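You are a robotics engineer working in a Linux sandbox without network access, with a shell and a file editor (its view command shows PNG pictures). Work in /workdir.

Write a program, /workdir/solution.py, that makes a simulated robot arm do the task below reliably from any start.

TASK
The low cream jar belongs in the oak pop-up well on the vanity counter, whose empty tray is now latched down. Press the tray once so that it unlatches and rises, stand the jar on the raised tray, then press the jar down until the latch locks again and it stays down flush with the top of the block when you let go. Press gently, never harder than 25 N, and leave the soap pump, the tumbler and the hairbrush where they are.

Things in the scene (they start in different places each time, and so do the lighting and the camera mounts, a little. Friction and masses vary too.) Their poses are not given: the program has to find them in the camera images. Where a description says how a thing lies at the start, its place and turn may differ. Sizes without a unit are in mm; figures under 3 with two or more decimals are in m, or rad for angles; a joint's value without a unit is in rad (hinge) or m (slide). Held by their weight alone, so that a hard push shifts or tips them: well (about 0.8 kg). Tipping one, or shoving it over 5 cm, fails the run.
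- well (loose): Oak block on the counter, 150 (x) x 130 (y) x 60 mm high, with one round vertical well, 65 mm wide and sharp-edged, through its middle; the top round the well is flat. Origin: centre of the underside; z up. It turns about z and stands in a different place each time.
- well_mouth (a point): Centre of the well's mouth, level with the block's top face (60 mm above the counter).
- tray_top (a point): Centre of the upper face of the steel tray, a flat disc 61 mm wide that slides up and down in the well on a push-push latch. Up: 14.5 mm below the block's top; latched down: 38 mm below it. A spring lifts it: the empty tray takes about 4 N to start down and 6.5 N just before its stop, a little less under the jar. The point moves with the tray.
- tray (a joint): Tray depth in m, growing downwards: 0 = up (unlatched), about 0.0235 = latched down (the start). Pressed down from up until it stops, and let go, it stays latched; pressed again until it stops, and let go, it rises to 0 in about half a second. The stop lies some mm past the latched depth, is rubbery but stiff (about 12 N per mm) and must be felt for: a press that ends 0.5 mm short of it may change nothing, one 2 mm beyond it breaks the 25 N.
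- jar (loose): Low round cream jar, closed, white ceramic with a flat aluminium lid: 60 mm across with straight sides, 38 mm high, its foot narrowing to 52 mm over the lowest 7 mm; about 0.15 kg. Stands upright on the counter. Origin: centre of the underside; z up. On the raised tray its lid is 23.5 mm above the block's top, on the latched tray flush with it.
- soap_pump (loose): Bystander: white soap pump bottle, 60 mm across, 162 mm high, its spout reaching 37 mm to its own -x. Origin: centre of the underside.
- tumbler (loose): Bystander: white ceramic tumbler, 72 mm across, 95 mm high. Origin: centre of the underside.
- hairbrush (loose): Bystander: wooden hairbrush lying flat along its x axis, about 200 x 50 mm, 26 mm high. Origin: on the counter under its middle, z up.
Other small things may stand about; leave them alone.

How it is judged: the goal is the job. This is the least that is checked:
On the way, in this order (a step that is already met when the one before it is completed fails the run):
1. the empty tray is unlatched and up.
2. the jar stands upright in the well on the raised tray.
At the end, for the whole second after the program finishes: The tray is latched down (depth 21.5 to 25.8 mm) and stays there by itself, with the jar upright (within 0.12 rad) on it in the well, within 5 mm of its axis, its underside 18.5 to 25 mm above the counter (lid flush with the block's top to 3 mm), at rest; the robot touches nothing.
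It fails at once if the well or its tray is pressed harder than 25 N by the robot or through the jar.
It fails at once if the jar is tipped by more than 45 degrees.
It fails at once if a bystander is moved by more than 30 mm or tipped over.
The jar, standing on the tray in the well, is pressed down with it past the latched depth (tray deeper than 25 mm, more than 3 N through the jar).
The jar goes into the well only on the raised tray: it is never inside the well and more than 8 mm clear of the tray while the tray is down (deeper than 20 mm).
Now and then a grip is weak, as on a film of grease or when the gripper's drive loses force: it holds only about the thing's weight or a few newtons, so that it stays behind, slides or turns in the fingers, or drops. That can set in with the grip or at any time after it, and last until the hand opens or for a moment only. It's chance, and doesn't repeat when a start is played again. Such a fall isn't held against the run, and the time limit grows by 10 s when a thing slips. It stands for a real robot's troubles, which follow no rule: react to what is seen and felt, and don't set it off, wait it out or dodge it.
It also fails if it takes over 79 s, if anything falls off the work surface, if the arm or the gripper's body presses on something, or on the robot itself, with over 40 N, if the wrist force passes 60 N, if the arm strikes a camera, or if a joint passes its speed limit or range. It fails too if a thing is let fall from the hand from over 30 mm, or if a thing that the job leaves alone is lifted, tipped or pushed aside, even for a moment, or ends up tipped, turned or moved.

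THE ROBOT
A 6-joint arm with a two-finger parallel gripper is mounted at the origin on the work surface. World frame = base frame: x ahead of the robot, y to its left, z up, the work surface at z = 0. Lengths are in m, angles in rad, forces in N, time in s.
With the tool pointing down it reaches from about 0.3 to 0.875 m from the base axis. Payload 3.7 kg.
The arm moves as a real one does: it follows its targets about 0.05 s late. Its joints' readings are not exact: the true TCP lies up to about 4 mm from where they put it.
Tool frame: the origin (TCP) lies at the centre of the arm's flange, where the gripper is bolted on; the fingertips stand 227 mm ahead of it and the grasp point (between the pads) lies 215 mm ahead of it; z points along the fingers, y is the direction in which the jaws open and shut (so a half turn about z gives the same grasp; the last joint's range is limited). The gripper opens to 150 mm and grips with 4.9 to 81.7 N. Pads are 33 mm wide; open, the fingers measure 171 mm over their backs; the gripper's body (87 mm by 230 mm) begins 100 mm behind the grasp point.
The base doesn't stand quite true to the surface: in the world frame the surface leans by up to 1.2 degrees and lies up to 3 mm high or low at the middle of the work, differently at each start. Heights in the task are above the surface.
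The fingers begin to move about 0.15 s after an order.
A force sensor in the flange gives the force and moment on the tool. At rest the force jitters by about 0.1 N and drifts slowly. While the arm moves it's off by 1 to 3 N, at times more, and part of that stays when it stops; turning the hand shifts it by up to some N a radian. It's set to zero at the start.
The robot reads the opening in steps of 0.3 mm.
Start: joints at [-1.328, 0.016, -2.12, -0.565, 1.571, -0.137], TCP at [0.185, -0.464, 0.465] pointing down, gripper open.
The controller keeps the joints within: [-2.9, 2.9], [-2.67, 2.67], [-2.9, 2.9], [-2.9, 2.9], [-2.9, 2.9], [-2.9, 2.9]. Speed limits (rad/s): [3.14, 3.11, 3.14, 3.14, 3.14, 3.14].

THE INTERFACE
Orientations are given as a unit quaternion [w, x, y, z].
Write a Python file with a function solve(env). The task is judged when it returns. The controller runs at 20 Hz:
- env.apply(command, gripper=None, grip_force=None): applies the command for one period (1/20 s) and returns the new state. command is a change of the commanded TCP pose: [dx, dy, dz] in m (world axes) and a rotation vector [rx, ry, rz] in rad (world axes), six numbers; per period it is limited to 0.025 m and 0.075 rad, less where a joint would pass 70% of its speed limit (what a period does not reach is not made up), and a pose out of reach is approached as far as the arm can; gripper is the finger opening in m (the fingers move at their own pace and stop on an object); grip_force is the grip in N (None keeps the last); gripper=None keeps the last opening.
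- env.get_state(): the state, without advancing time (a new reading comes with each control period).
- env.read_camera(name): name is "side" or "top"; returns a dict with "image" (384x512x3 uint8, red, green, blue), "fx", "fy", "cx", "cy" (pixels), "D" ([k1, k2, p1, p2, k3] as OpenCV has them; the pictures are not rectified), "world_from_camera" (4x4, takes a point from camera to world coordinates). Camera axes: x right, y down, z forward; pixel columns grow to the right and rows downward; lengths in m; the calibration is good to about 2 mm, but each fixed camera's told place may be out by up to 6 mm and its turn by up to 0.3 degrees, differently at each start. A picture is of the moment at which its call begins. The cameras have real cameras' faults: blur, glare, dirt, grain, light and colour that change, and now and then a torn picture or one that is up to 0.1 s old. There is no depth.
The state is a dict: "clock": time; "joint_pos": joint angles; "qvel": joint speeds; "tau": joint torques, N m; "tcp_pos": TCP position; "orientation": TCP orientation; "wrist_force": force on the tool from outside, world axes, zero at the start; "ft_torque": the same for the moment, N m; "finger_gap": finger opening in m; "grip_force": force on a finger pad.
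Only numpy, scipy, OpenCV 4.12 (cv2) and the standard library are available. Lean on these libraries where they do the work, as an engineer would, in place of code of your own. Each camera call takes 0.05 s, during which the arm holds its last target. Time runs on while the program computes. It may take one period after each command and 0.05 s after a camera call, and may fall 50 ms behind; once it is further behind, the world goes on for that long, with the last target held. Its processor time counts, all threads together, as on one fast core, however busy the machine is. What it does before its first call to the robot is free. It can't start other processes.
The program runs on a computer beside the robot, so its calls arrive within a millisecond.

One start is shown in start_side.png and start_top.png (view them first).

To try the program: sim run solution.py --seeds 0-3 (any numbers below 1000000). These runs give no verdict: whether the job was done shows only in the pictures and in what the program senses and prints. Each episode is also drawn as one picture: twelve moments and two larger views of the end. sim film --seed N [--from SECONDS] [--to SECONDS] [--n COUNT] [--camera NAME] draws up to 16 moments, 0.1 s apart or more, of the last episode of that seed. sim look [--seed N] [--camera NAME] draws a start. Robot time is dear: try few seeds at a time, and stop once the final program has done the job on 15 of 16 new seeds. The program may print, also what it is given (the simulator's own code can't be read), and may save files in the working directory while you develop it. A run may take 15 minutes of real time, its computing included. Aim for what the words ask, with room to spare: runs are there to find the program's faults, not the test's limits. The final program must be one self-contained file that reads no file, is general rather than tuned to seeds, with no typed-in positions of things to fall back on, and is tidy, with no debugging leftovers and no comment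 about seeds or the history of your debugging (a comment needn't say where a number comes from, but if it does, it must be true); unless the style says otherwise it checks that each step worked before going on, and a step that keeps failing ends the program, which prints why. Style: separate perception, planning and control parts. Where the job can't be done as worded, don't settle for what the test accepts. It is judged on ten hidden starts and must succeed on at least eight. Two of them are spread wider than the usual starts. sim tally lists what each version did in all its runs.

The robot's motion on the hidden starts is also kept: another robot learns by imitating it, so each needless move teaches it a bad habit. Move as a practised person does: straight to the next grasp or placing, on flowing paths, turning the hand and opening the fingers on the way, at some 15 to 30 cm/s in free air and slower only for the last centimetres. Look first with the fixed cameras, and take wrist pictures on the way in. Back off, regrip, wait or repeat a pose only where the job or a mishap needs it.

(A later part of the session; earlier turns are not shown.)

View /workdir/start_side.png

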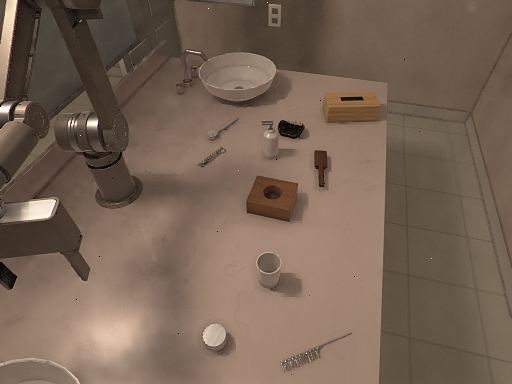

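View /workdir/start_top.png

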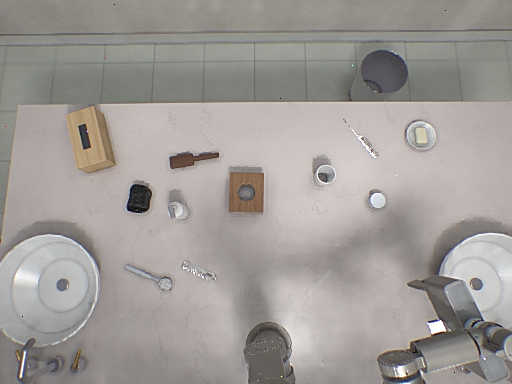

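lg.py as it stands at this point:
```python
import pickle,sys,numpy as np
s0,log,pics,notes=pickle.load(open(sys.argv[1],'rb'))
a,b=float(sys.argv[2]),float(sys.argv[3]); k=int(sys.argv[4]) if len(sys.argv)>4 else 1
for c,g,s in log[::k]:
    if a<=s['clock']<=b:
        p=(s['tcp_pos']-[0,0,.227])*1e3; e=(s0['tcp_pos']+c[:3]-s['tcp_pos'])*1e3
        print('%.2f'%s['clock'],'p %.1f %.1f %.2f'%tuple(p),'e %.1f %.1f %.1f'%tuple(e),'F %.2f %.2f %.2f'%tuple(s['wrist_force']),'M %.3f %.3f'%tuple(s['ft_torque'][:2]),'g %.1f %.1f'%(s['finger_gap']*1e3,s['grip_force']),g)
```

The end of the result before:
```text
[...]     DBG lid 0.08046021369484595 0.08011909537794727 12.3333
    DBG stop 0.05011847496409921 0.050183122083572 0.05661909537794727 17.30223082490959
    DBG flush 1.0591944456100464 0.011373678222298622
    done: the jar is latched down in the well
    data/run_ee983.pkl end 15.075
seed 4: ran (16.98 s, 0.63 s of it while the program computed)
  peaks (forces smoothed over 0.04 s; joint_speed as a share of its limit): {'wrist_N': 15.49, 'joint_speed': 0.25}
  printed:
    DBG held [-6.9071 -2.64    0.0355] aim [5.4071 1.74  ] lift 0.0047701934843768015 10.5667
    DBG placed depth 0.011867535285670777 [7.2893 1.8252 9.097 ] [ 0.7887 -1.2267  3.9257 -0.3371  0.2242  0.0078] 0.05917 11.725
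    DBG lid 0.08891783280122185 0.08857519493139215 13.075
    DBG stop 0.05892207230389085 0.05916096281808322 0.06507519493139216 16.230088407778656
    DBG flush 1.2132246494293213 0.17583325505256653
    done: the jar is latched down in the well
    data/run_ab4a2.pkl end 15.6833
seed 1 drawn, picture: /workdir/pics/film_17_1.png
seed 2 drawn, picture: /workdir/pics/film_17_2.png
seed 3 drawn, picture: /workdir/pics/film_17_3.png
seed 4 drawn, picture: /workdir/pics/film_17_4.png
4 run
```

View /workdir/pics/film_17_4.png

```bash
cd /workdir; python3 lg.py data/run_cce1a.pkl 2.6 15; sim tally
```

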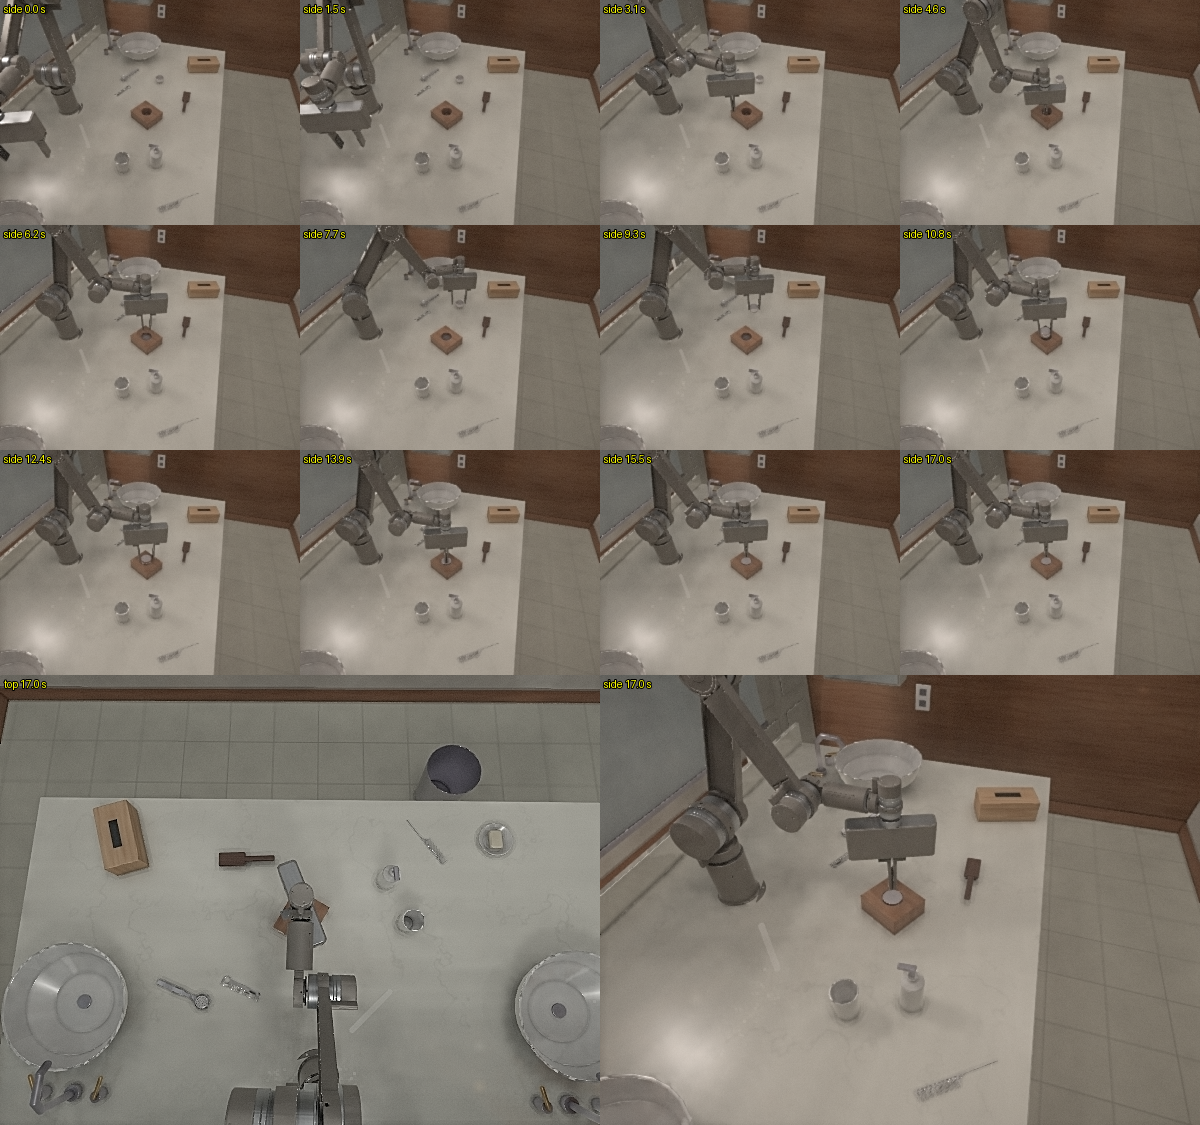

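```text
2.60 p 383.9 -121.1 144.94 e 6.4 9.2 -5.7 F 0.22 -0.95 0.84 M 0.009 0.005 g 0.6 0.0 0.0
2.65 p 390.6 -109.7 140.42 e 6.4 9.1 -6.1 F -0.24 -0.04 -0.23 M 0.010 -0.008 g 0.6 0.0 0.0
2.70 p 397.1 -98.4 135.60 e 6.3 9.0 -6.4 F 0.01 -1.24 0.61 M 0.001 -0.007 g 0.6 0.0 0.0
2.75 p 403.5 -87.1 130.21 e 6.4 8.8 -6.7 F 0.02 0.85 -0.42 M 0.005 -0.009 g 0.6 0.0 0.0
2.80 p 409.7 -76.0 124.32 e 6.5 8.5 -7.1 F -0.77 -0.58 -1.06 M 0.016 -0.005 g 0.6 0.0 0.0
2.85 p 415.8 -65.3 118.01 e 6.2 7.8 -7.7 F -0.86 0.22 0.02 M 0.041 -0.018 g 0.6 0.0 0.0
2.90 p 421.6 -55.4 111.15 e 5.1 6.0 -8.0 F -0.31 1.36 -0.29 M 0.075 -0.054 g 0.6 0.0 0.0
2.95 p 426.4 -47.3 103.85 e 3.7 3.8 -8.0 F -0.01 0.27 -0.17 M 0.121 -0.025 g 0.6 0.0 0.0
3.00 p 430.1 -41.5 96.64 e 2.0 1.4 -8.1 F 0.75 0.11 1.14 M 0.123 -0.064 g 0.6 0.0 0.0
3.05 p 432.3 -38.3 89.34 e 0.2 -1.1 -9.4 F 0.52 -0.20 0.82 M 0.126 -0.063 g 0.6 0.0 0.0
3.10 p 433.0 -37.5 81.37 e -0.5 -1.9 -11.0 F 0.90 0.42 0.55 M 0.049 -0.034 g 0.6 0.0 0.0
3.15 p 432.8 -37.6 72.18 e -0.3 -1.8 -9.9 F 1.32 -0.74 1.24 M 0.002 -0.021 g 0.6 0.0 0.0
3.20 p 432.3 -37.7 62.84 e 0.2 -1.7 -7.2 F -0.55 -0.66 -0.36 M -0.003 0.010 g 0.6 0.0 0.0
3.25 p 432.0 -37.9 55.10 e 0.5 -1.5 -4.9 F -0.22 -0.72 -0.63 M 0.016 0.030 g 0.6 0.0 0.0
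3.30 p 432.0 -37.9 49.35 e 0.5 -1.4 -3.6 F 0.16 -1.00 0.07 M 0.001 0.022 g 0.6 0.0 0.0
3.35 p 432.1 -38.0 45.11 e 0.4 -1.4 -3.0 F 1.09 -0.89 0.22 M 0.004 0.011 g 0.6 0.0 0.0
3.40 p 432.2 -38.1 41.83 e 0.3 -1.3 -2.7 F 0.74 -0.21 -0.12 M -0.006 0.004 g 0.6 0.0 0.0
3.45 p 432.3 -38.1 39.20 e 0.2 -1.3 -2.5 F -0.20 0.05 -0.10 M 0.006 -0.004 g 0.6 0.0 0.0
3.50 p 432.4 -38.2 37.05 e 0.2 -1.2 -2.3 F 0.09 -1.03 0.59 M 0.016 0.011 g 0.6 0.0 0.0
3.55 p 432.4 -38.4 35.28 e 0.1 -1.0 -2.0 F 0.30 -0.57 0.53 M 0.010 0.006 g 0.6 0.0 0.0
3.60 p 432.5 -38.6 33.83 e 0.0 -0.8 -1.8 F 0.43 -0.63 1.11 M 0.002 0.023 g 0.6 0.0 None
3.65 p 432.5 -38.8 32.66 e -0.0 -0.6 -1.9 F 0.14 -0.70 0.48 M -0.000 0.015 g 0.6 0.0 None
3.70 p 432.6 -38.9 31.59 e -0.0 -0.5 -2.1 F 0.09 -0.63 0.74 M 0.001 0.008 g 0.6 0.0 None
3.75 p 432.6 -39.1 30.38 e -0.1 -0.3 -2.2 F -0.62 -0.20 1.03 M -0.006 -0.004 g 0.6 0.0 None
3.80 p 432.6 -39.2 29.05 e -0.1 -0.2 -2.1 F -0.01 -0.02 1.44 M -0.001 0.008 g 0.6 0.0 None
3.85 p 432.6 -39.2 27.65 e -0.0 -0.2 -1.9 F -0.13 0.04 1.48 M -0.004 0.010 g 0.6 0.0 None
3.90 p 432.5 -39.3 26.23 e -0.0 -0.1 -1.8 F 0.07 -0.25 0.89 M 0.009 0.007 g 0.6 0.0 None
3.95 p 432.5 -39.3 24.84 e -0.0 -0.1 -1.6 F 0.21 -0.19 0.82 M -0.006 0.003 g 0.6 0.0 None
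4.00 p 432.5 -39.4 23.49 e -0.0 -0.0 -1.5 F 0.62 -0.06 0.45 M 0.004 0.008 g 0.6 0.0 None
4.05 p 432.5 -39.4 22.16 e -0.0 -0.0 -1.4 F 1.20 -1.14 0.16 M 0.010 -0.002 g 0.6 0.0 None
4.10 p 432.5 -39.4 20.89 e -0.0 -0.0 -1.4 F -0.19 -0.60 4.09 M 0.132 0.278 g 0.3 1.8 None
4.15 p 432.5 -39.4 19.77 e 0.0 -0.0 -1.5 F -2.81 0.05 6.96 M 0.313 0.664 g 0.3 3.1 None
4.20 p 432.5 -39.4 18.64 e 0.0 -0.0 -0.9 F -1.95 0.64 7.13 M 0.304 0.337 g 0.6 3.1 None
4.25 p 432.5 -39.4 17.90 e -0.0 -0.0 -0.7 F -1.41 0.96 6.87 M 0.350 0.371 g 0.3 3.1 None
4.30 p 432.5 -39.4 17.46 e -0.0 -0.0 -0.7 F -1.70 0.95 6.99 M 0.443 0.564 g 0.3 3.1 None
4.35 p 432.5 -39.4 17.07 e 0.0 -0.0 -0.8 F -1.81 1.33 7.05 M 0.469 0.615 g 0.3 3.2 None
4.40 p 432.5 -39.4 16.65 e 0.0 -0.0 -0.9 F -1.34 1.58 7.30 M 0.505 0.634 g 0.3 3.2 None
4.45 p 432.5 -39.4 16.19 e 0.1 -0.0 -1.0 F -1.55 2.21 7.71 M 0.545 0.655 g 0.3 3.3 None
4.50 p 432.5 -39.3 15.71 e 0.1 -0.0 -1.0 F -1.97 2.50 7.67 M 0.536 0.654 g 0.3 3.3 None
4.55 p 432.5 -39.3 15.26 e 0.0 -0.0 -1.0 F -2.50 1.88 10.25 M 0.540 0.801 g 0.3 4.6 None
4.60 p 432.5 -39.4 14.96 e -0.0 -0.0 -1.2 F -3.24 1.28 13.06 M 0.459 0.979 g 0.3 5.9 None
4.65 p 432.6 -39.4 14.72 e -0.1 -0.0 -1.5 F -3.89 0.75 15.71 M 0.479 1.166 g 0.3 7.4 None
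4.70 p 432.7 -39.4 14.52 e -0.1 0.0 -1.3 F -4.55 0.68 18.57 M 0.511 1.306 g 0.3 8.7 None
4.75 p 432.7 -39.4 14.54 e -0.1 0.0 -0.1 F -4.44 1.04 16.89 M 0.515 1.266 g 0.3 8.2 None
4.80 p 432.6 -39.4 15.12 e -0.1 0.0 0.6 F 3.02 -0.56 8.85 M 0.016 -0.544 g 0.6 4.4 None
4.85 p 432.7 -39.4 16.21 e -0.2 0.0 0.8 F 3.49 -0.91 5.82 M -0.106 -0.687 g 0.6 2.9 None
4.90 p 432.7 -39.4 17.50 e -0.2 0.0 0.7 F 2.67 -1.49 5.36 M -0.131 -0.575 g 0.6 2.8 None
4.95 p 432.7 -39.4 18.83 e -0.2 0.0 0.6 F 2.23 -1.33 5.21 M -0.125 -0.522 g 0.6 2.8 None
5.00 p 432.7 -39.4 20.13 e -0.2 0.0 0.6 F 2.20 -0.95 4.18 M -0.165 -0.568 g 0.6 2.7 None
5.05 p 432.7 -39.4 21.39 e -0.2 0.1 0.6 F 2.00 -1.07 4.62 M -0.138 -0.567 g 0.6 2.6 None
5.10 p 432.7 -39.5 22.63 e -0.2 0.1 0.6 F 2.86 -1.50 3.98 M -0.094 -0.594 g 0.6 2.6 None
5.15 p 432.7 -39.5 23.87 e -0.2 0.1 0.6 F 2.30 -1.70 4.47 M -0.126 -0.589 g 0.6 2.5 None
5.20 p 432.7 -39.5 25.10 e -0.2 0.1 0.6 F 2.80 -1.46 4.26 M -0.193 -0.719 g 0.6 2.4 None
5.25 p 432.7 -39.5 26.23 e -0.1 0.1 0.7 F 2.45 -1.31 4.45 M -0.149 -0.631 g 0.6 2.4 None
5.30 p 432.6 -39.5 27.39 e -0.1 0.1 0.8 F 2.13 -0.85 3.88 M -0.160 -0.611 g 0.6 2.3 None
5.35 p 432.6 -39.5 28.62 e -0.1 0.1 0.9 F 1.82 -1.15 4.27 M -0.172 -0.606 g 0.6 2.2 None
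5.40 p 432.5 -39.5 29.90 e -0.0 0.1 1.6 F 2.10 -0.81 4.04 M -0.160 -0.625 g 0.6 2.1 None
5.45 p 432.4 -39.4 31.54 e 0.1 0.0 3.7 F 2.28 -1.17 2.32 M -0.130 -0.620 g 0.6 1.8 None
5.50 p 432.3 -39.4 34.45 e 0.3 -0.0 6.3 F 1.21 -1.21 1.26 M -0.124 -0.502 g 0.6 1.3 None
5.55 p 432.0 -39.3 39.20 e 0.5 -0.1 8.6 F 0.73 -0.91 0.10 M -0.079 -0.274 g 0.6 0.6 None
5.60 p 431.8 -39.3 45.84 e 0.7 -0.1 10.7 F 0.21 0.31 -1.29 M 0.007 -0.018 g 0.6 0.0 None
5.65 p 431.6 -39.3 54.39 e 0.9 -0.5 12.6 F -0.08 0.17 -1.83 M 0.013 -0.005 g 0.6 0.0 None
5.70 p 431.5 -39.7 64.88 e 1.0 -2.1 14.0 F 0.74 0.30 -0.71 M 0.069 -0.005 g 0.6 0.0 0.086
5.75 p 431.5 -41.7 77.03 e 1.0 -4.4 12.7 F -0.07 0.44 -1.02 M 0.107 -0.011 g 0.6 0.0 0.086
5.80 p 431.7 -45.8 89.56 e 0.9 -6.6 9.4 F 0.17 0.64 0.12 M 0.113 -0.026 g 0.6 0.0 0.086
5.85 p 432.0 -52.1 100.51 e 0.7 -8.6 6.2 F -0.02 0.38 0.99 M 0.102 -0.026 g 4.3 0.0 0.086
5.90 p 432.1 -60.7 109.01 e 0.7 -10.9 4.0 F -0.18 0.87 1.02 M 0.105 -0.031 g 11.3 0.0 0.086
5.95 p 432.2 -71.7 115.34 e 0.7 -12.8 2.3 F 0.05 0.93 -0.33 M 0.108 -0.010 g 19.5 0.0 0.086
6.00 p 432.3 -84.5 119.88 e 0.7 -13.3 0.6 F -0.00 0.29 0.51 M 0.040 0.003 g 28.4 0.0 0.086
6.05 p 432.4 -98.3 122.64 e 0.6 -13.2 -0.7 F -1.33 0.47 1.99 M 0.010 -0.008 g 36.9 0.0 0.086
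6.10 p 432.5 -112.3 123.95 e 0.7 -12.9 -1.6 F -0.46 0.06 -0.11 M -0.003 -0.007 g 45.8 0.0 0.086
6.15 p 432.5 -126.2 124.21 e 0.8 -12.7 -2.2 F 0.04 1.18 0.13 M 0.005 -0.001 g 54.6 0.0 0.086
6.20 p 432.5 -140.0 123.52 e 0.9 -12.5 -2.6 F 1.05 0.39 -0.01 M 0.008 0.003 g 63.4 0.0 0.086
6.25 p 432.6 -153.7 121.92 e 0.9 -12.4 -2.7 F 0.06 -1.03 0.55 M -0.003 -0.004 g 72.3 0.0 0.086
6.30 p 432.6 -167.3 119.65 e 1.0 -12.3 -2.8 F 1.07 -0.74 -0.09 M 0.019 0.009 g 80.5 0.0 0.086
6.35 p 432.7 -180.8 117.07 e 1.0 -12.1 -3.7 F -0.37 1.15 0.37 M 0.006 -0.003 g 84.2 0.0 0.086
6.40 p 432.9 -194.0 113.71 e 0.9 -11.7 -5.0 F -0.48 -0.50 0.62 M -0.014 0.016 g 85.4 0.0 0.086
6.45 p 433.0 -206.9 109.19 e 0.9 -11.1 -6.6 F 0.12 -0.09 1.22 M -0.018 -0.018 g 85.7 0.0 0.086
6.50 p 433.2 -219.2 103.23 e 0.8 -10.0 -8.6 F -0.17 -1.18 1.35 M -0.045 -0.005 g 86.0 0.0 0.086
6.55 p 433.4 -230.2 95.53 e 0.7 -7.8 -10.1 F 0.81 -1.22 0.39 M -0.081 -0.012 g 86.0 0.0 0.086
6.60 p 433.5 -239.2 86.12 e 0.7 -5.4 -11.1 F -0.70 -2.41 0.52 M -0.101 0.000 g 86.0 0.0 0.086
6.65 p 433.5 -245.7 75.43 e 0.6 -2.8 -10.8 F -0.42 -1.68 -1.03 M -0.089 0.036 g 86.0 0.0 0.086
6.70 p 433.7 -249.7 64.51 e 0.5 -0.8 -9.2 F 0.95 -1.01 -1.02 M -0.093 -0.014 g 86.0 0.0 0.086
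6.75 p 433.7 -251.5 54.28 e 0.5 0.3 -6.8 F 1.37 -0.55 -0.38 M -0.068 0.004 g 86.0 0.0 0.086
6.80 p 433.6 -251.9 45.64 e 0.6 0.6 -4.6 F 1.38 -0.25 -1.03 M -0.029 -0.001 g 86.0 0.0 0.086
6.85 p 433.5 -251.8 38.85 e 0.7 0.5 -3.1 F 0.64 -0.03 -0.11 M 0.015 0.009 g 86.0 0.0 0.086
6.90 p 433.4 -251.7 33.65 e 0.8 0.4 -2.3 F -0.42 -0.45 -0.43 M 0.000 -0.014 g 86.0 0.0 0.086
6.95 p 433.4 -251.7 29.62 e 0.8 0.4 -1.9 F 0.03 -0.01 0.21 M 0.004 0.009 g 86.0 0.0 0.086
7.00 p 433.5 -251.8 26.48 e 0.7 0.5 -1.7 F 0.26 -0.81 0.33 M 0.006 0.007 g 86.0 0.0 0.086
7.05 p 433.6 -251.8 24.05 e 0.6 0.5 -1.7 F -0.18 -0.33 0.17 M 0.001 -0.005 g 86.0 0.0 0.086
7.10 p 433.7 -251.8 22.06 e 0.4 0.5 -1.7 F -0.46 -0.56 0.24 M 0.000 -0.015 g 86.0 0.0 0.086
7.15 p 433.9 -251.7 20.41 e 0.3 0.4 -1.3 F 0.43 0.08 0.60 M -0.009 0.002 g 86.0 0.0 0.086
7.20 p 433.9 -251.6 19.17 e 0.2 0.3 -0.5 F -0.79 -0.16 0.32 M 0.007 -0.005 g 86.0 0.0 0.086
7.25 p 434.0 -251.5 18.63 e 0.2 0.2 0.0 F -1.11 -0.20 0.03 M 0.003 -0.002 g 86.0 0.0 0.04
7.30 p 434.0 -251.4 18.69 e 0.1 0.1 -0.0 F -0.70 -0.33 0.54 M -0.001 -0.012 g 86.0 0.0 0.04
7.35 p 434.1 -251.4 18.73 e 0.1 0.1 -0.1 F -0.96 0.10 0.35 M 0.012 -0.006 g 86.0 0.0 0.04
7.40 p 434.1 -251.3 18.76 e 0.1 0.0 -0.1 F -0.89 0.01 0.46 M 0.001 -0.005 g 82.0 0.0 0.04
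7.45 p 434.1 -251.3 18.78 e 0.1 0.0 -0.1 F -0.80 0.00 0.28 M -0.002 -0.010 g 75.0 0.0 0.04
7.50 p 434.1 -251.3 18.78 e 0.1 0.0 -0.1 F -2.72 -1.10 0.54 M -0.159 0.261 g 66.8 0.3 0.04
7.55 p 434.1 -251.3 18.80 e 0.0 -0.0 -0.1 F -0.17 -0.27 -0.72 M -0.031 -0.045 g 59.5 35.3 0.04
7.60 p 434.1 -251.3 18.80 e 0.0 -0.0 -0.1 F -0.97 -0.14 0.08 M -0.022 0.040 g 59.2 35.0 None
7.65 p 434.1 -251.2 18.86 e 0.0 -0.0 0.6 F -1.20 -0.15 -2.40 M 0.037 0.033 g 59.2 35.0 None
7.70 p 434.1 -251.2 19.46 e 0.1 -0.1 2.6 F -0.10 -0.31 -3.00 M -0.008 -0.033 g 59.2 35.0 None
7.75 p 433.8 -251.0 21.05 e 0.4 -0.3 5.1 F 0.20 -0.40 -3.93 M 0.000 -0.017 g 59.2 35.0 None
7.80 p 433.5 -250.8 24.69 e 0.6 -0.5 7.4 F -0.53 0.01 -3.77 M 0.025 0.000 g 59.2 35.0 None
7.85 p 433.4 -250.7 30.57 e 0.7 -0.6 9.0 F -0.98 -0.79 -3.79 M 0.009 -0.013 g 59.2 35.0 None
7.90 p 433.4 -250.7 38.34 e 0.7 -0.6 10.5 F -1.30 -1.49 -3.55 M 0.015 -0.033 g 59.2 35.0 None
7.95 p 433.5 -250.7 47.79 e 0.7 -0.2 11.5 F -0.98 -1.11 -3.19 M -0.015 -0.029 g 59.2 35.0 None
8.00 p 433.5 -250.1 58.66 e 0.6 2.0 9.9 F 0.08 -1.28 -1.87 M -0.091 0.004 g 59.2 35.0 None
8.05 p 433.7 -247.7 69.62 e 0.4 5.0 7.6 F 0.35 -1.07 -0.62 M -0.196 -0.039 g 59.2 35.0 None
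8.10 p 433.8 -242.5 79.35 e 0.2 8.2 6.2 F 1.04 -2.91 -0.32 M -0.186 -0.045 g 59.2 35.0 None
8.15 p 434.0 -234.4 88.01 e -0.0 11.0 5.1 F 0.53 -3.50 -1.26 M -0.181 -0.055 g 59.2 35.0 None
8.20 p 433.9 -223.4 95.61 e -0.1 12.2 3.7 F 0.52 -1.78 -1.42 M -0.110 -0.023 g 59.2 35.0 None
8.25 p 433.8 -210.8 101.95 e -0.0 12.4 2.5 F 0.32 -0.38 -1.26 M -0.034 -0.010 g 59.2 35.0 None
8.30 p 433.6 -197.6 107.00 e 0.1 12.1 1.7 F -0.18 0.31 -1.87 M 0.002 -0.026 g 59.2 35.0 None
8.35 p 433.4 -184.2 111.03 e 0.1 12.0 1.3 F -0.08 -0.21 -1.43 M 0.007 -0.003 g 59.2 35.0 None
8.40 p 433.3 -170.8 114.35 e 0.1 11.9 1.1 F 0.74 -0.50 -2.11 M 0.016 -0.010 g 59.2 35.0 None
8.45 p 433.2 -157.3 117.18 e 0.1 11.9 0.9 F 1.28 -1.84 -2.35 M 0.014 -0.010 g 59.2 35.0 None
8.50 p 433.1 -143.8 119.65 e 0.1 11.9 0.7 F 0.38 -1.92 -2.39 M 0.011 -0.014 g 59.2 35.0 None
8.55 p 433.0 -130.3 121.81 e 0.1 11.9 0.4 F 0.57 -0.52 -2.63 M 0.020 -0.017 g 59.2 35.0 None
8.60 p 432.9 -116.7 123.62 e 0.1 12.0 -0.2 F 1.03 -0.97 -2.50 M 0.011 0.008 g 59.2 35.0 None
8.65 p 432.8 -103.0 124.95 e 0.1 12.0 -1.0 F 0.58 -1.20 -1.54 M 0.002 -0.006 g 59.2 35.0 None
8.70 p 432.7 -89.5 125.43 e 0.1 11.3 -2.1 F 0.40 -0.62 -1.79 M 0.043 -0.057 g 59.2 35.0 None
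8.75 p 432.5 -76.6 124.73 e 0.2 9.5 -3.0 F 1.00 -0.12 -2.87 M 0.137 0.015 g 59.2 35.0 None
8.80 p 432.3 -65.5 123.38 e 0.3 7.4 -4.4 F 0.86 -0.31 -0.29 M 0.141 0.005 g 59.2 35.0 None
8.85 p 432.2 -56.4 121.08 e 0.4 5.2 -5.8 F -0.53 0.59 -0.52 M 0.152 -0.004 g 59.2 35.0 None
8.90 p 432.2 -49.4 117.58 e 0.4 3.2 -6.4 F 0.73 0.56 -1.40 M 0.142 -0.018 g 59.2 35.0 None
8.95 p 432.2 -44.6 113.20 e 0.4 1.6 -6.3 F -0.57 0.66 -2.37 M 0.120 -0.013 g 59.2 35.0 None
9.00 p 432.1 -41.6 108.48 e 0.4 0.5 -5.5 F -0.73 0.08 -1.61 M 0.088 0.005 g 59.2 35.0 None
9.05 p 432.1 -40.0 103.98 e 0.4 -0.2 -4.4 F 0.08 -0.29 -1.74 M 0.058 0.007 g 59.2 35.0 None
9.10 p 432.1 -39.2 100.10 e 0.4 -0.4 -3.5 F 0.04 0.11 -1.67 M 0.032 0.009 g 59.2 35.0 None
9.15 p 432.1 -39.0 96.98 e 0.4 -0.5 -2.8 F 0.33 -1.40 -2.60 M 0.041 0.008 g 59.2 35.0 None
9.20 p 432.2 -39.0 94.55 e 0.3 -0.4 -2.3 F -0.08 -0.39 -2.75 M 0.017 -0.010 g 59.2 35.0 None
9.25 p 432.3 -39.0 92.63 e 0.2 -0.4 -1.7 F 0.52 -0.30 -2.59 M 0.012 -0.007 g 59.2 35.0 None
9.30 p 432.4 -39.0 91.22 e 0.1 -0.3 -0.7 F 0.17 -0.70 -2.35 M 0.013 -0.018 g 59.2 35.0 None
9.35 p 432.4 -39.1 90.56 e 0.1 -0.3 -0.1 F 0.25 -0.20 -1.94 M 0.006 0.019 g 59.2 35.0 None
9.63 p 432.5 -39.1 90.68 e 0.1 -0.3 -0.2 F -0.16 -0.50 -1.30 M 0.003 -0.006 g 59.2 35.0 None
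9.68 p 432.4 -39.2 90.89 e -1.3 -0.3 -1.6 F 0.61 -0.24 -1.43 M 0.013 -0.040 g 59.2 35.0 None
9.73 p 431.4 -39.5 90.88 e -1.9 -0.2 -2.9 F 0.71 -0.66 -1.09 M -0.002 -0.097 g 59.2 35.0 None
9.78 p 429.8 -39.7 89.64 e -1.7 -0.2 -2.9 F -0.08 -0.37 -1.44 M 0.010 -0.024 g 59.2 35.0 None
9.83 p 428.0 -39.8 87.72 e -0.2 -0.1 -2.2 F -0.06 -0.06 -2.20 M -0.010 0.066 g 59.2 35.0 None
9.88 p 427.3 -39.8 85.86 e 0.6 -0.1 -1.6 F -0.26 -0.35 -3.08 M 0.018 0.063 g 59.2 35.0 None
9.93 p 427.4 -39.8 84.43 e 0.5 -0.0 -1.4 F -0.24 -0.94 -2.62 M 0.026 -0.002 g 59.2 35.0 None
9.98 p 427.7 -39.9 83.17 e 0.2 0.1 -1.4 F 0.24 -0.88 -1.90 M 0.012 -0.028 g 59.2 35.0 None
10.03 p 428.0 -40.0 81.93 e -0.1 0.1 -1.4 F -0.10 0.05 -1.07 M -0.002 -0.013 g 59.2 35.0 None
10.08 p 428.0 -40.0 80.63 e -0.1 0.1 -1.4 F 0.23 -0.33 -2.03 M 0.005 -0.024 g 59.2 35.0 None
10.13 p 428.0 -40.0 79.31 e -0.1 0.1 -1.3 F 0.52 -0.95 -2.13 M 0.005 -0.009 g 59.2 35.0 None
10.18 p 428.0 -40.0 78.03 e -0.1 0.1 -1.3 F -0.27 -1.00 -2.07 M 0.013 -0.013 g 59.2 35.0 None
10.23 p 427.9 -40.0 76.75 e -0.0 0.1 -1.2 F -0.12 -1.01 -1.73 M 0.023 0.003 g 59.2 35.0 None
10.28 p 427.9 -40.0 75.51 e -0.0 0.1 -1.3 F 0.13 -0.45 -2.04 M 0.015 -0.017 g 59.2 35.0 None
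10.33 p 427.9 -40.0 74.27 e -0.0 0.1 -1.3 F 0.44 -0.40 -2.02 M 0.020 -0.010 g 59.2 35.0 None
10.38 p 427.9 -40.0 73.03 e -0.0 0.1 -1.3 F -0.13 -0.13 -1.57 M 0.006 -0.011 g 59.2 35.0 None
10.43 p 427.9 -40.0 71.78 e -0.0 0.1 -1.3 F 0.15 -0.81 -1.60 M 0.016 -0.009 g 59.2 35.0 None
10.48 p 427.9 -40.0 70.54 e -0.0 0.1 -1.3 F -0.36 -0.55 -2.35 M 0.019 -0.016 g 59.2 35.0 None
10.53 p 427.9 -40.0 69.28 e -0.0 0.1 -1.3 F -0.25 -0.58 -1.83 M 0.007 -0.005 g 59.2 35.0 None
10.58 p 427.9 -40.0 68.02 e 0.0 0.1 -1.3 F 0.30 -0.88 -1.86 M 0.008 -0.000 g 59.2 35.0 None
10.63 p 427.9 -40.0 66.86 e -0.0 0.1 -1.4 F -0.46 -0.45 1.54 M 0.023 0.174 g 59.2 35.0 None
10.68 p 428.0 -40.0 65.86 e -0.1 0.1 -0.3 F 1.06 0.45 1.32 M 0.045 -0.176 g 59.2 35.0 0.074
10.73 p 428.0 -40.0 65.41 e -0.1 0.1 0.1 F 1.29 0.03 1.24 M 0.001 -0.218 g 59.2 35.0 0.074
10.78 p 428.0 -40.0 65.43 e -0.1 0.1 0.1 F 0.89 -0.01 1.81 M 0.003 -0.079 g 59.2 35.0 0.074
10.83 p 428.0 -40.0 65.40 e -0.1 0.1 0.1 F 0.43 -0.38 0.14 M 0.003 0.005 g 63.1 0.0 0.074
10.88 p 428.0 -40.0 65.43 e -0.1 0.1 0.1 F 0.38 -0.56 0.08 M 0.009 -0.025 g 69.5 0.0 0.074
10.93 p 428.0 -40.0 65.55 e -0.1 0.1 0.8 F 0.77 -0.61 -0.14 M 0.002 -0.040 g 72.6 0.0 None
10.98 p 427.7 -39.9 65.90 e 0.2 0.0 3.0 F 0.64 -0.56 -0.63 M 0.014 -0.008 g 73.5 0.0 None
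11.03 p 427.3 -39.8 67.50 e 0.6 -0.1 5.6 F -0.02 -0.86 -1.31 M 0.016 0.005 g 73.8 0.0 None
11.08 p 427.2 -39.8 71.30 e 0.7 -0.1 6.1 F 0.06 -0.40 -0.50 M 0.017 0.024 g 73.8 0.0 None
11.13 p 427.3 -39.8 76.49 e 0.6 -0.0 4.5 F -0.24 0.18 -0.48 M 0.009 -0.005 g 74.1 0.0 None
11.18 p 427.5 -39.9 81.44 e 0.4 0.0 2.5 F 0.11 -0.71 0.20 M 0.006 -0.018 g 74.1 0.0 0.0
11.23 p 427.6 -39.9 85.17 e 0.3 0.0 1.2 F -0.35 -0.51 0.35 M 0.001 -0.024 g 74.1 0.0 0.0
11.28 p 427.6 -39.9 87.70 e 0.3 0.0 0.7 F -0.40 0.32 1.02 M -0.001 -0.006 g 74.1 0.0 0.0
11.33 p 427.6 -39.9 89.44 e 0.3 0.0 0.2 F -0.33 -1.07 -0.28 M 0.015 -0.017 g 70.1 0.0 0.0
11.38 p 427.6 -39.9 90.52 e 0.3 0.0 -0.5 F -0.27 -1.11 -0.20 M 0.006 -0.013 g 63.1 0.0 0.0
11.43 p 427.7 -39.9 90.86 e 0.2 0.1 -0.9 F -0.28 -0.36 0.15 M 0.006 -0.022 g 54.9 0.0 0.0
11.48 p 427.7 -39.9 90.77 e 0.2 0.1 -0.8 F -0.17 -0.79 -0.21 M 0.007 -0.017 g 46.1 0.0 0.0
11.53 p 427.7 -39.9 90.65 e 0.2 0.1 -0.6 F -0.19 -0.71 -0.45 M 0.014 -0.019 g 37.5 0.0 0.0
11.58 p 427.7 -39.9 90.49 e 0.2 0.1 -0.5 F -0.07 -0.65 -0.89 M 0.009 -0.015 g 28.7 0.0 0.0
11.63 p 427.8 -39.9 90.37 e 0.1 0.1 -0.4 F -0.35 -0.34 -0.62 M 0.013 -0.025 g 19.8 0.0 0.0
11.68 p 427.8 -39.9 90.07 e 0.1 0.1 -1.3 F -0.50 -0.79 -0.50 M 0.024 0.020 g 11.0 0.0 None
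11.73 p 428.1 -40.0 89.39 e -0.2 0.1 -1.9 F 0.24 -0.28 0.12 M -0.006 -0.012 g 4.0 0.0 None
11.78 p 428.2 -40.1 88.17 e -0.3 0.2 -1.9 F 0.83 -0.70 0.97 M -0.005 -0.018 g 1.5 0.0 None
11.83 p 428.2 -40.0 86.52 e -0.3 0.2 -1.5 F 0.45 -0.62 0.60 M 0.006 0.019 g 0.6 0.0 None
11.88 p 428.1 -40.0 84.90 e -0.2 0.2 -1.1 F 0.27 -0.78 0.18 M 0.005 0.006 g 0.6 0.0 None
11.93 p 428.0 -40.0 83.47 e -0.1 0.1 -1.0 F 0.16 -0.34 0.77 M -0.003 0.004 g 0.6 0.0 None
11.98 p 428.0 -40.0 82.25 e -0.1 0.1 -1.0 F -0.75 0.17 2.97 M 0.145 0.199 g 0.6 1.1 None
12.03 p 428.0 -39.9 81.12 e -0.1 0.1 -1.1 F 0.01 -0.77 2.28 M 0.074 0.209 g 0.6 1.0 None
12.08 p 428.0 -39.9 79.96 e -0.1 0.1 -1.2 F -0.22 -0.49 1.92 M 0.072 0.208 g 0.6 1.1 None
12.13 p 428.0 -39.9 78.75 e -0.1 0.0 -1.2 F -0.73 0.05 1.81 M 0.082 0.226 g 0.3 1.3 None
12.18 p 427.9 -39.9 77.55 e -0.1 0.0 -1.3 F -0.45 0.31 2.85 M 0.097 0.253 g 0.3 1.3 None
12.23 p 427.9 -39.9 76.32 e -0.0 -0.0 -1.3 F -0.18 -0.32 3.23 M 0.127 0.266 g 0.3 1.4 None
12.28 p 427.9 -39.9 75.09 e -0.0 -0.0 -1.3 F -0.85 -0.21 3.61 M 0.183 0.283 g 0.3 1.5 None
12.33 p 427.9 -39.8 73.85 e -0.0 -0.0 -1.3 F -0.39 0.03 3.66 M 0.205 0.285 g 0.3 1.7 None
12.38 p 427.9 -39.8 72.63 e -0.0 -0.0 -1.4 F -1.03 0.25 4.25 M 0.225 0.269 g 0.6 1.8 None
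12.43 p 427.9 -39.8 71.41 e -0.1 -0.0 -1.4 F -1.10 -0.04 4.10 M 0.248 0.250 g 0.6 1.9 None
12.48 p 428.0 -39.8 70.17 e -0.1 -0.0 -1.4 F -0.92 -0.22 3.97 M 0.250 0.267 g 0.6 2.0 None
12.53 p 428.0 -39.8 68.91 e -0.1 -0.0 -1.4 F -0.95 0.09 4.35 M 0.274 0.280 g 0.6 2.2 None
12.58 p 428.0 -39.8 67.67 e -0.1 -0.0 -1.4 F -1.20 0.02 4.30 M 0.294 0.264 g 0.6 2.3 None
12.63 p 428.0 -39.8 66.43 e -0.1 -0.0 -1.4 F -1.61 -0.20 5.33 M 0.339 0.271 g 0.6 2.4 None
12.68 p 428.0 -39.8 65.18 e -0.1 -0.0 -1.4 F -1.43 0.33 6.15 M 0.378 0.292 g 0.6 2.5 None
12.73 p 428.0 -39.8 63.93 e -0.1 -0.0 -1.4 F -0.64 0.56 5.78 M 0.406 0.285 g 0.6 2.7 None
12.78 p 428.0 -39.8 62.68 e -0.1 -0.0 -1.4 F -1.09 1.48 5.83 M 0.407 0.316 g 0.6 2.8 None
12.83 p 428.0 -39.8 61.46 e -0.1 -0.0 -1.4 F -1.86 0.85 6.75 M 0.385 0.298 g 0.6 2.9 None
12.88 p 428.0 -39.8 60.26 e -0.1 -0.0 -1.5 F -1.58 1.13 6.87 M 0.383 0.341 g 0.3 3.2 None
12.93 p 428.0 -39.8 59.02 e -0.1 -0.0 -1.5 F -0.93 -0.16 5.58 M 0.299 0.193 g 0.6 2.5 None
12.98 p 428.0 -39.8 57.76 e -0.1 -0.0 -1.5 F -0.30 0.13 4.71 M 0.290 0.099 g 0.6 2.3 None
13.03 p 428.0 -39.8 56.49 e -0.1 -0.0 -1.5 F 0.24 0.85 3.80 M 0.301 -0.007 g 0.6 2.1 None
13.08 p 428.0 -39.8 55.23 e -0.1 -0.0 -1.5 F 0.33 0.76 4.92 M 0.385 0.013 g 0.6 2.4 None
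13.13 p 428.0 -39.8 53.98 e -0.1 -0.0 -1.5 F -0.31 1.00 5.59 M 0.458 0.029 g 0.6 2.6 None
13.18 p 428.1 -39.9 53.03 e -0.2 -0.0 -1.0 F -1.85 0.73 12.41 M 0.552 0.391 g 0.6 6.2 None
13.23 p 428.2 -39.9 52.57 e -0.3 0.0 -1.1 F -4.60 1.27 17.77 M 0.632 1.016 g 0.6 8.9 None
13.28 p 428.3 -39.9 52.50 e -0.4 0.0 -1.0 F -3.92 0.86 18.47 M 0.489 0.986 g 0.6 9.0 None
13.33 p 428.3 -39.9 52.58 e -0.4 0.0 0.2 F -3.63 0.51 16.19 M 0.458 0.875 g 0.6 8.0 None
13.38 p 428.1 -39.9 53.10 e -0.2 -0.0 0.9 F 1.00 -0.86 9.98 M 0.181 -0.367 g 0.6 5.0 None
13.43 p 428.0 -39.8 53.92 e -0.1 -0.0 1.3 F 0.74 -1.18 3.61 M 0.019 -0.334 g 0.6 1.9 None
13.48 p 427.8 -39.8 54.88 e 0.1 -0.1 1.6 F 0.74 -0.71 3.62 M -0.003 -0.314 g 0.6 1.8 None
13.53 p 427.7 -39.8 56.08 e 0.2 -0.1 1.7 F 0.77 -0.28 3.51 M -0.005 -0.329 g 0.6 1.8 None
13.58 p 427.7 -39.8 57.42 e 0.2 -0.1 1.6 F 0.78 -0.98 2.96 M 0.016 -0.258 g 0.6 1.9 None
13.63 p 427.7 -39.8 58.75 e 0.2 -0.1 1.5 F 1.56 -0.40 1.49 M 0.003 -0.199 g 0.6 1.0 None
13.68 p 427.6 -39.7 59.84 e 0.3 -0.1 1.7 F 1.18 -0.14 -0.60 M 0.005 -0.025 g 0.6 0.0 None
13.73 p 427.4 -39.7 60.98 e 0.4 -0.2 1.8 F 0.12 -0.25 -1.06 M 0.012 -0.005 g 0.6 0.0 None
13.78 p 427.5 -39.7 62.34 e 0.4 -0.2 1.7 F 0.69 -0.49 -1.00 M 0.012 -0.017 g 0.6 0.0 None
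13.83 p 427.5 -39.7 63.78 e 0.4 -0.1 1.5 F 0.60 -0.79 -0.71 M 0.007 -0.021 g 0.6 0.0 None
13.88 p 427.6 -39.8 65.22 e 0.3 -0.1 1.3 F 0.31 -0.21 -0.48 M 0.009 -0.006 g 0.6 0.0 None
13.93 p 427.7 -39.8 66.62 e 0.2 -0.1 1.1 F 0.68 -0.40 -0.90 M 0.012 -0.019 g 0.6 0.0 None
13.98 p 427.7 -39.8 67.97 e 0.2 -0.1 1.9 F 0.26 0.16 -1.21 M 0.001 -0.025 g 0.6 0.0 None
14.03 p 427.7 -39.8 69.69 e 0.2 -0.1 3.9 F 0.09 -0.51 -1.50 M -0.001 -0.023 g 0.6 0.0 None
14.08 p 427.6 -39.8 72.69 e 0.3 -0.1 6.4 F 0.57 -0.33 -1.52 M -0.001 -0.002 g 0.6 0.0 None
14.13 p 427.5 -39.7 77.71 e 0.4 -0.1 7.8 F 0.69 0.28 -0.56 M 0.005 0.008 g 0.6 0.0 None
14.18 p 427.6 -39.8 84.45 e 0.3 -0.1 6.4 F 0.14 -0.47 -0.18 M 0.011 0.008 g 0.6 0.0 None
14.23 p 427.8 -39.8 91.36 e 0.1 -0.1 3.9 F 0.02 -0.14 -0.37 M 0.009 -0.030 g 0.6 0.0 None
14.28 p 427.9 -39.8 96.94 e -0.0 -0.0 2.0 F -0.37 -0.09 0.08 M -0.008 -0.038 g 0.6 0.0 None
14.33 p 427.9 -39.8 100.89 e 0.0 -0.0 1.0 F 0.51 0.34 -0.14 M 0.004 -0.015 g 0.6 0.0 None
14.38 p 427.8 -39.8 103.71 e 0.1 -0.1 0.6 F 0.28 -0.48 -0.04 M 0.004 -0.007 g 0.6 0.0 None
14.43 p 427.8 -39.8 105.80 e 0.1 -0.1 0.5 F -0.15 -0.57 -0.57 M 0.004 -0.008 g 0.6 0.0 None
14.48 p 427.8 -39.8 107.37 e 0.1 -0.1 0.2 F 0.20 -0.69 -0.14 M 0.005 -0.002 g 0.6 0.0 None
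14.53 p 427.8 -39.8 108.45 e 0.1 -0.1 -0.4 F -0.16 -0.39 -0.58 M 0.015 -0.006 g 0.6 0.0 None
version 1, cap.py: 12 runs, on seeds 0-11; peak wrist force 0 N, highest fall 0 mm, largest shift of a thing to be left alone 0 mm
version 2, dev.py: 1 runs, on seeds 0; peak wrist force 14 N, highest fall 0 mm, largest shift of a thing to be left alone 0 mm
version 3, dev.py: 4 runs, on seeds 1-4; peak wrist force 18 N, highest fall 0 mm, largest shift of a thing to be left alone 0 mm
The program as it stands hasn't run.
```

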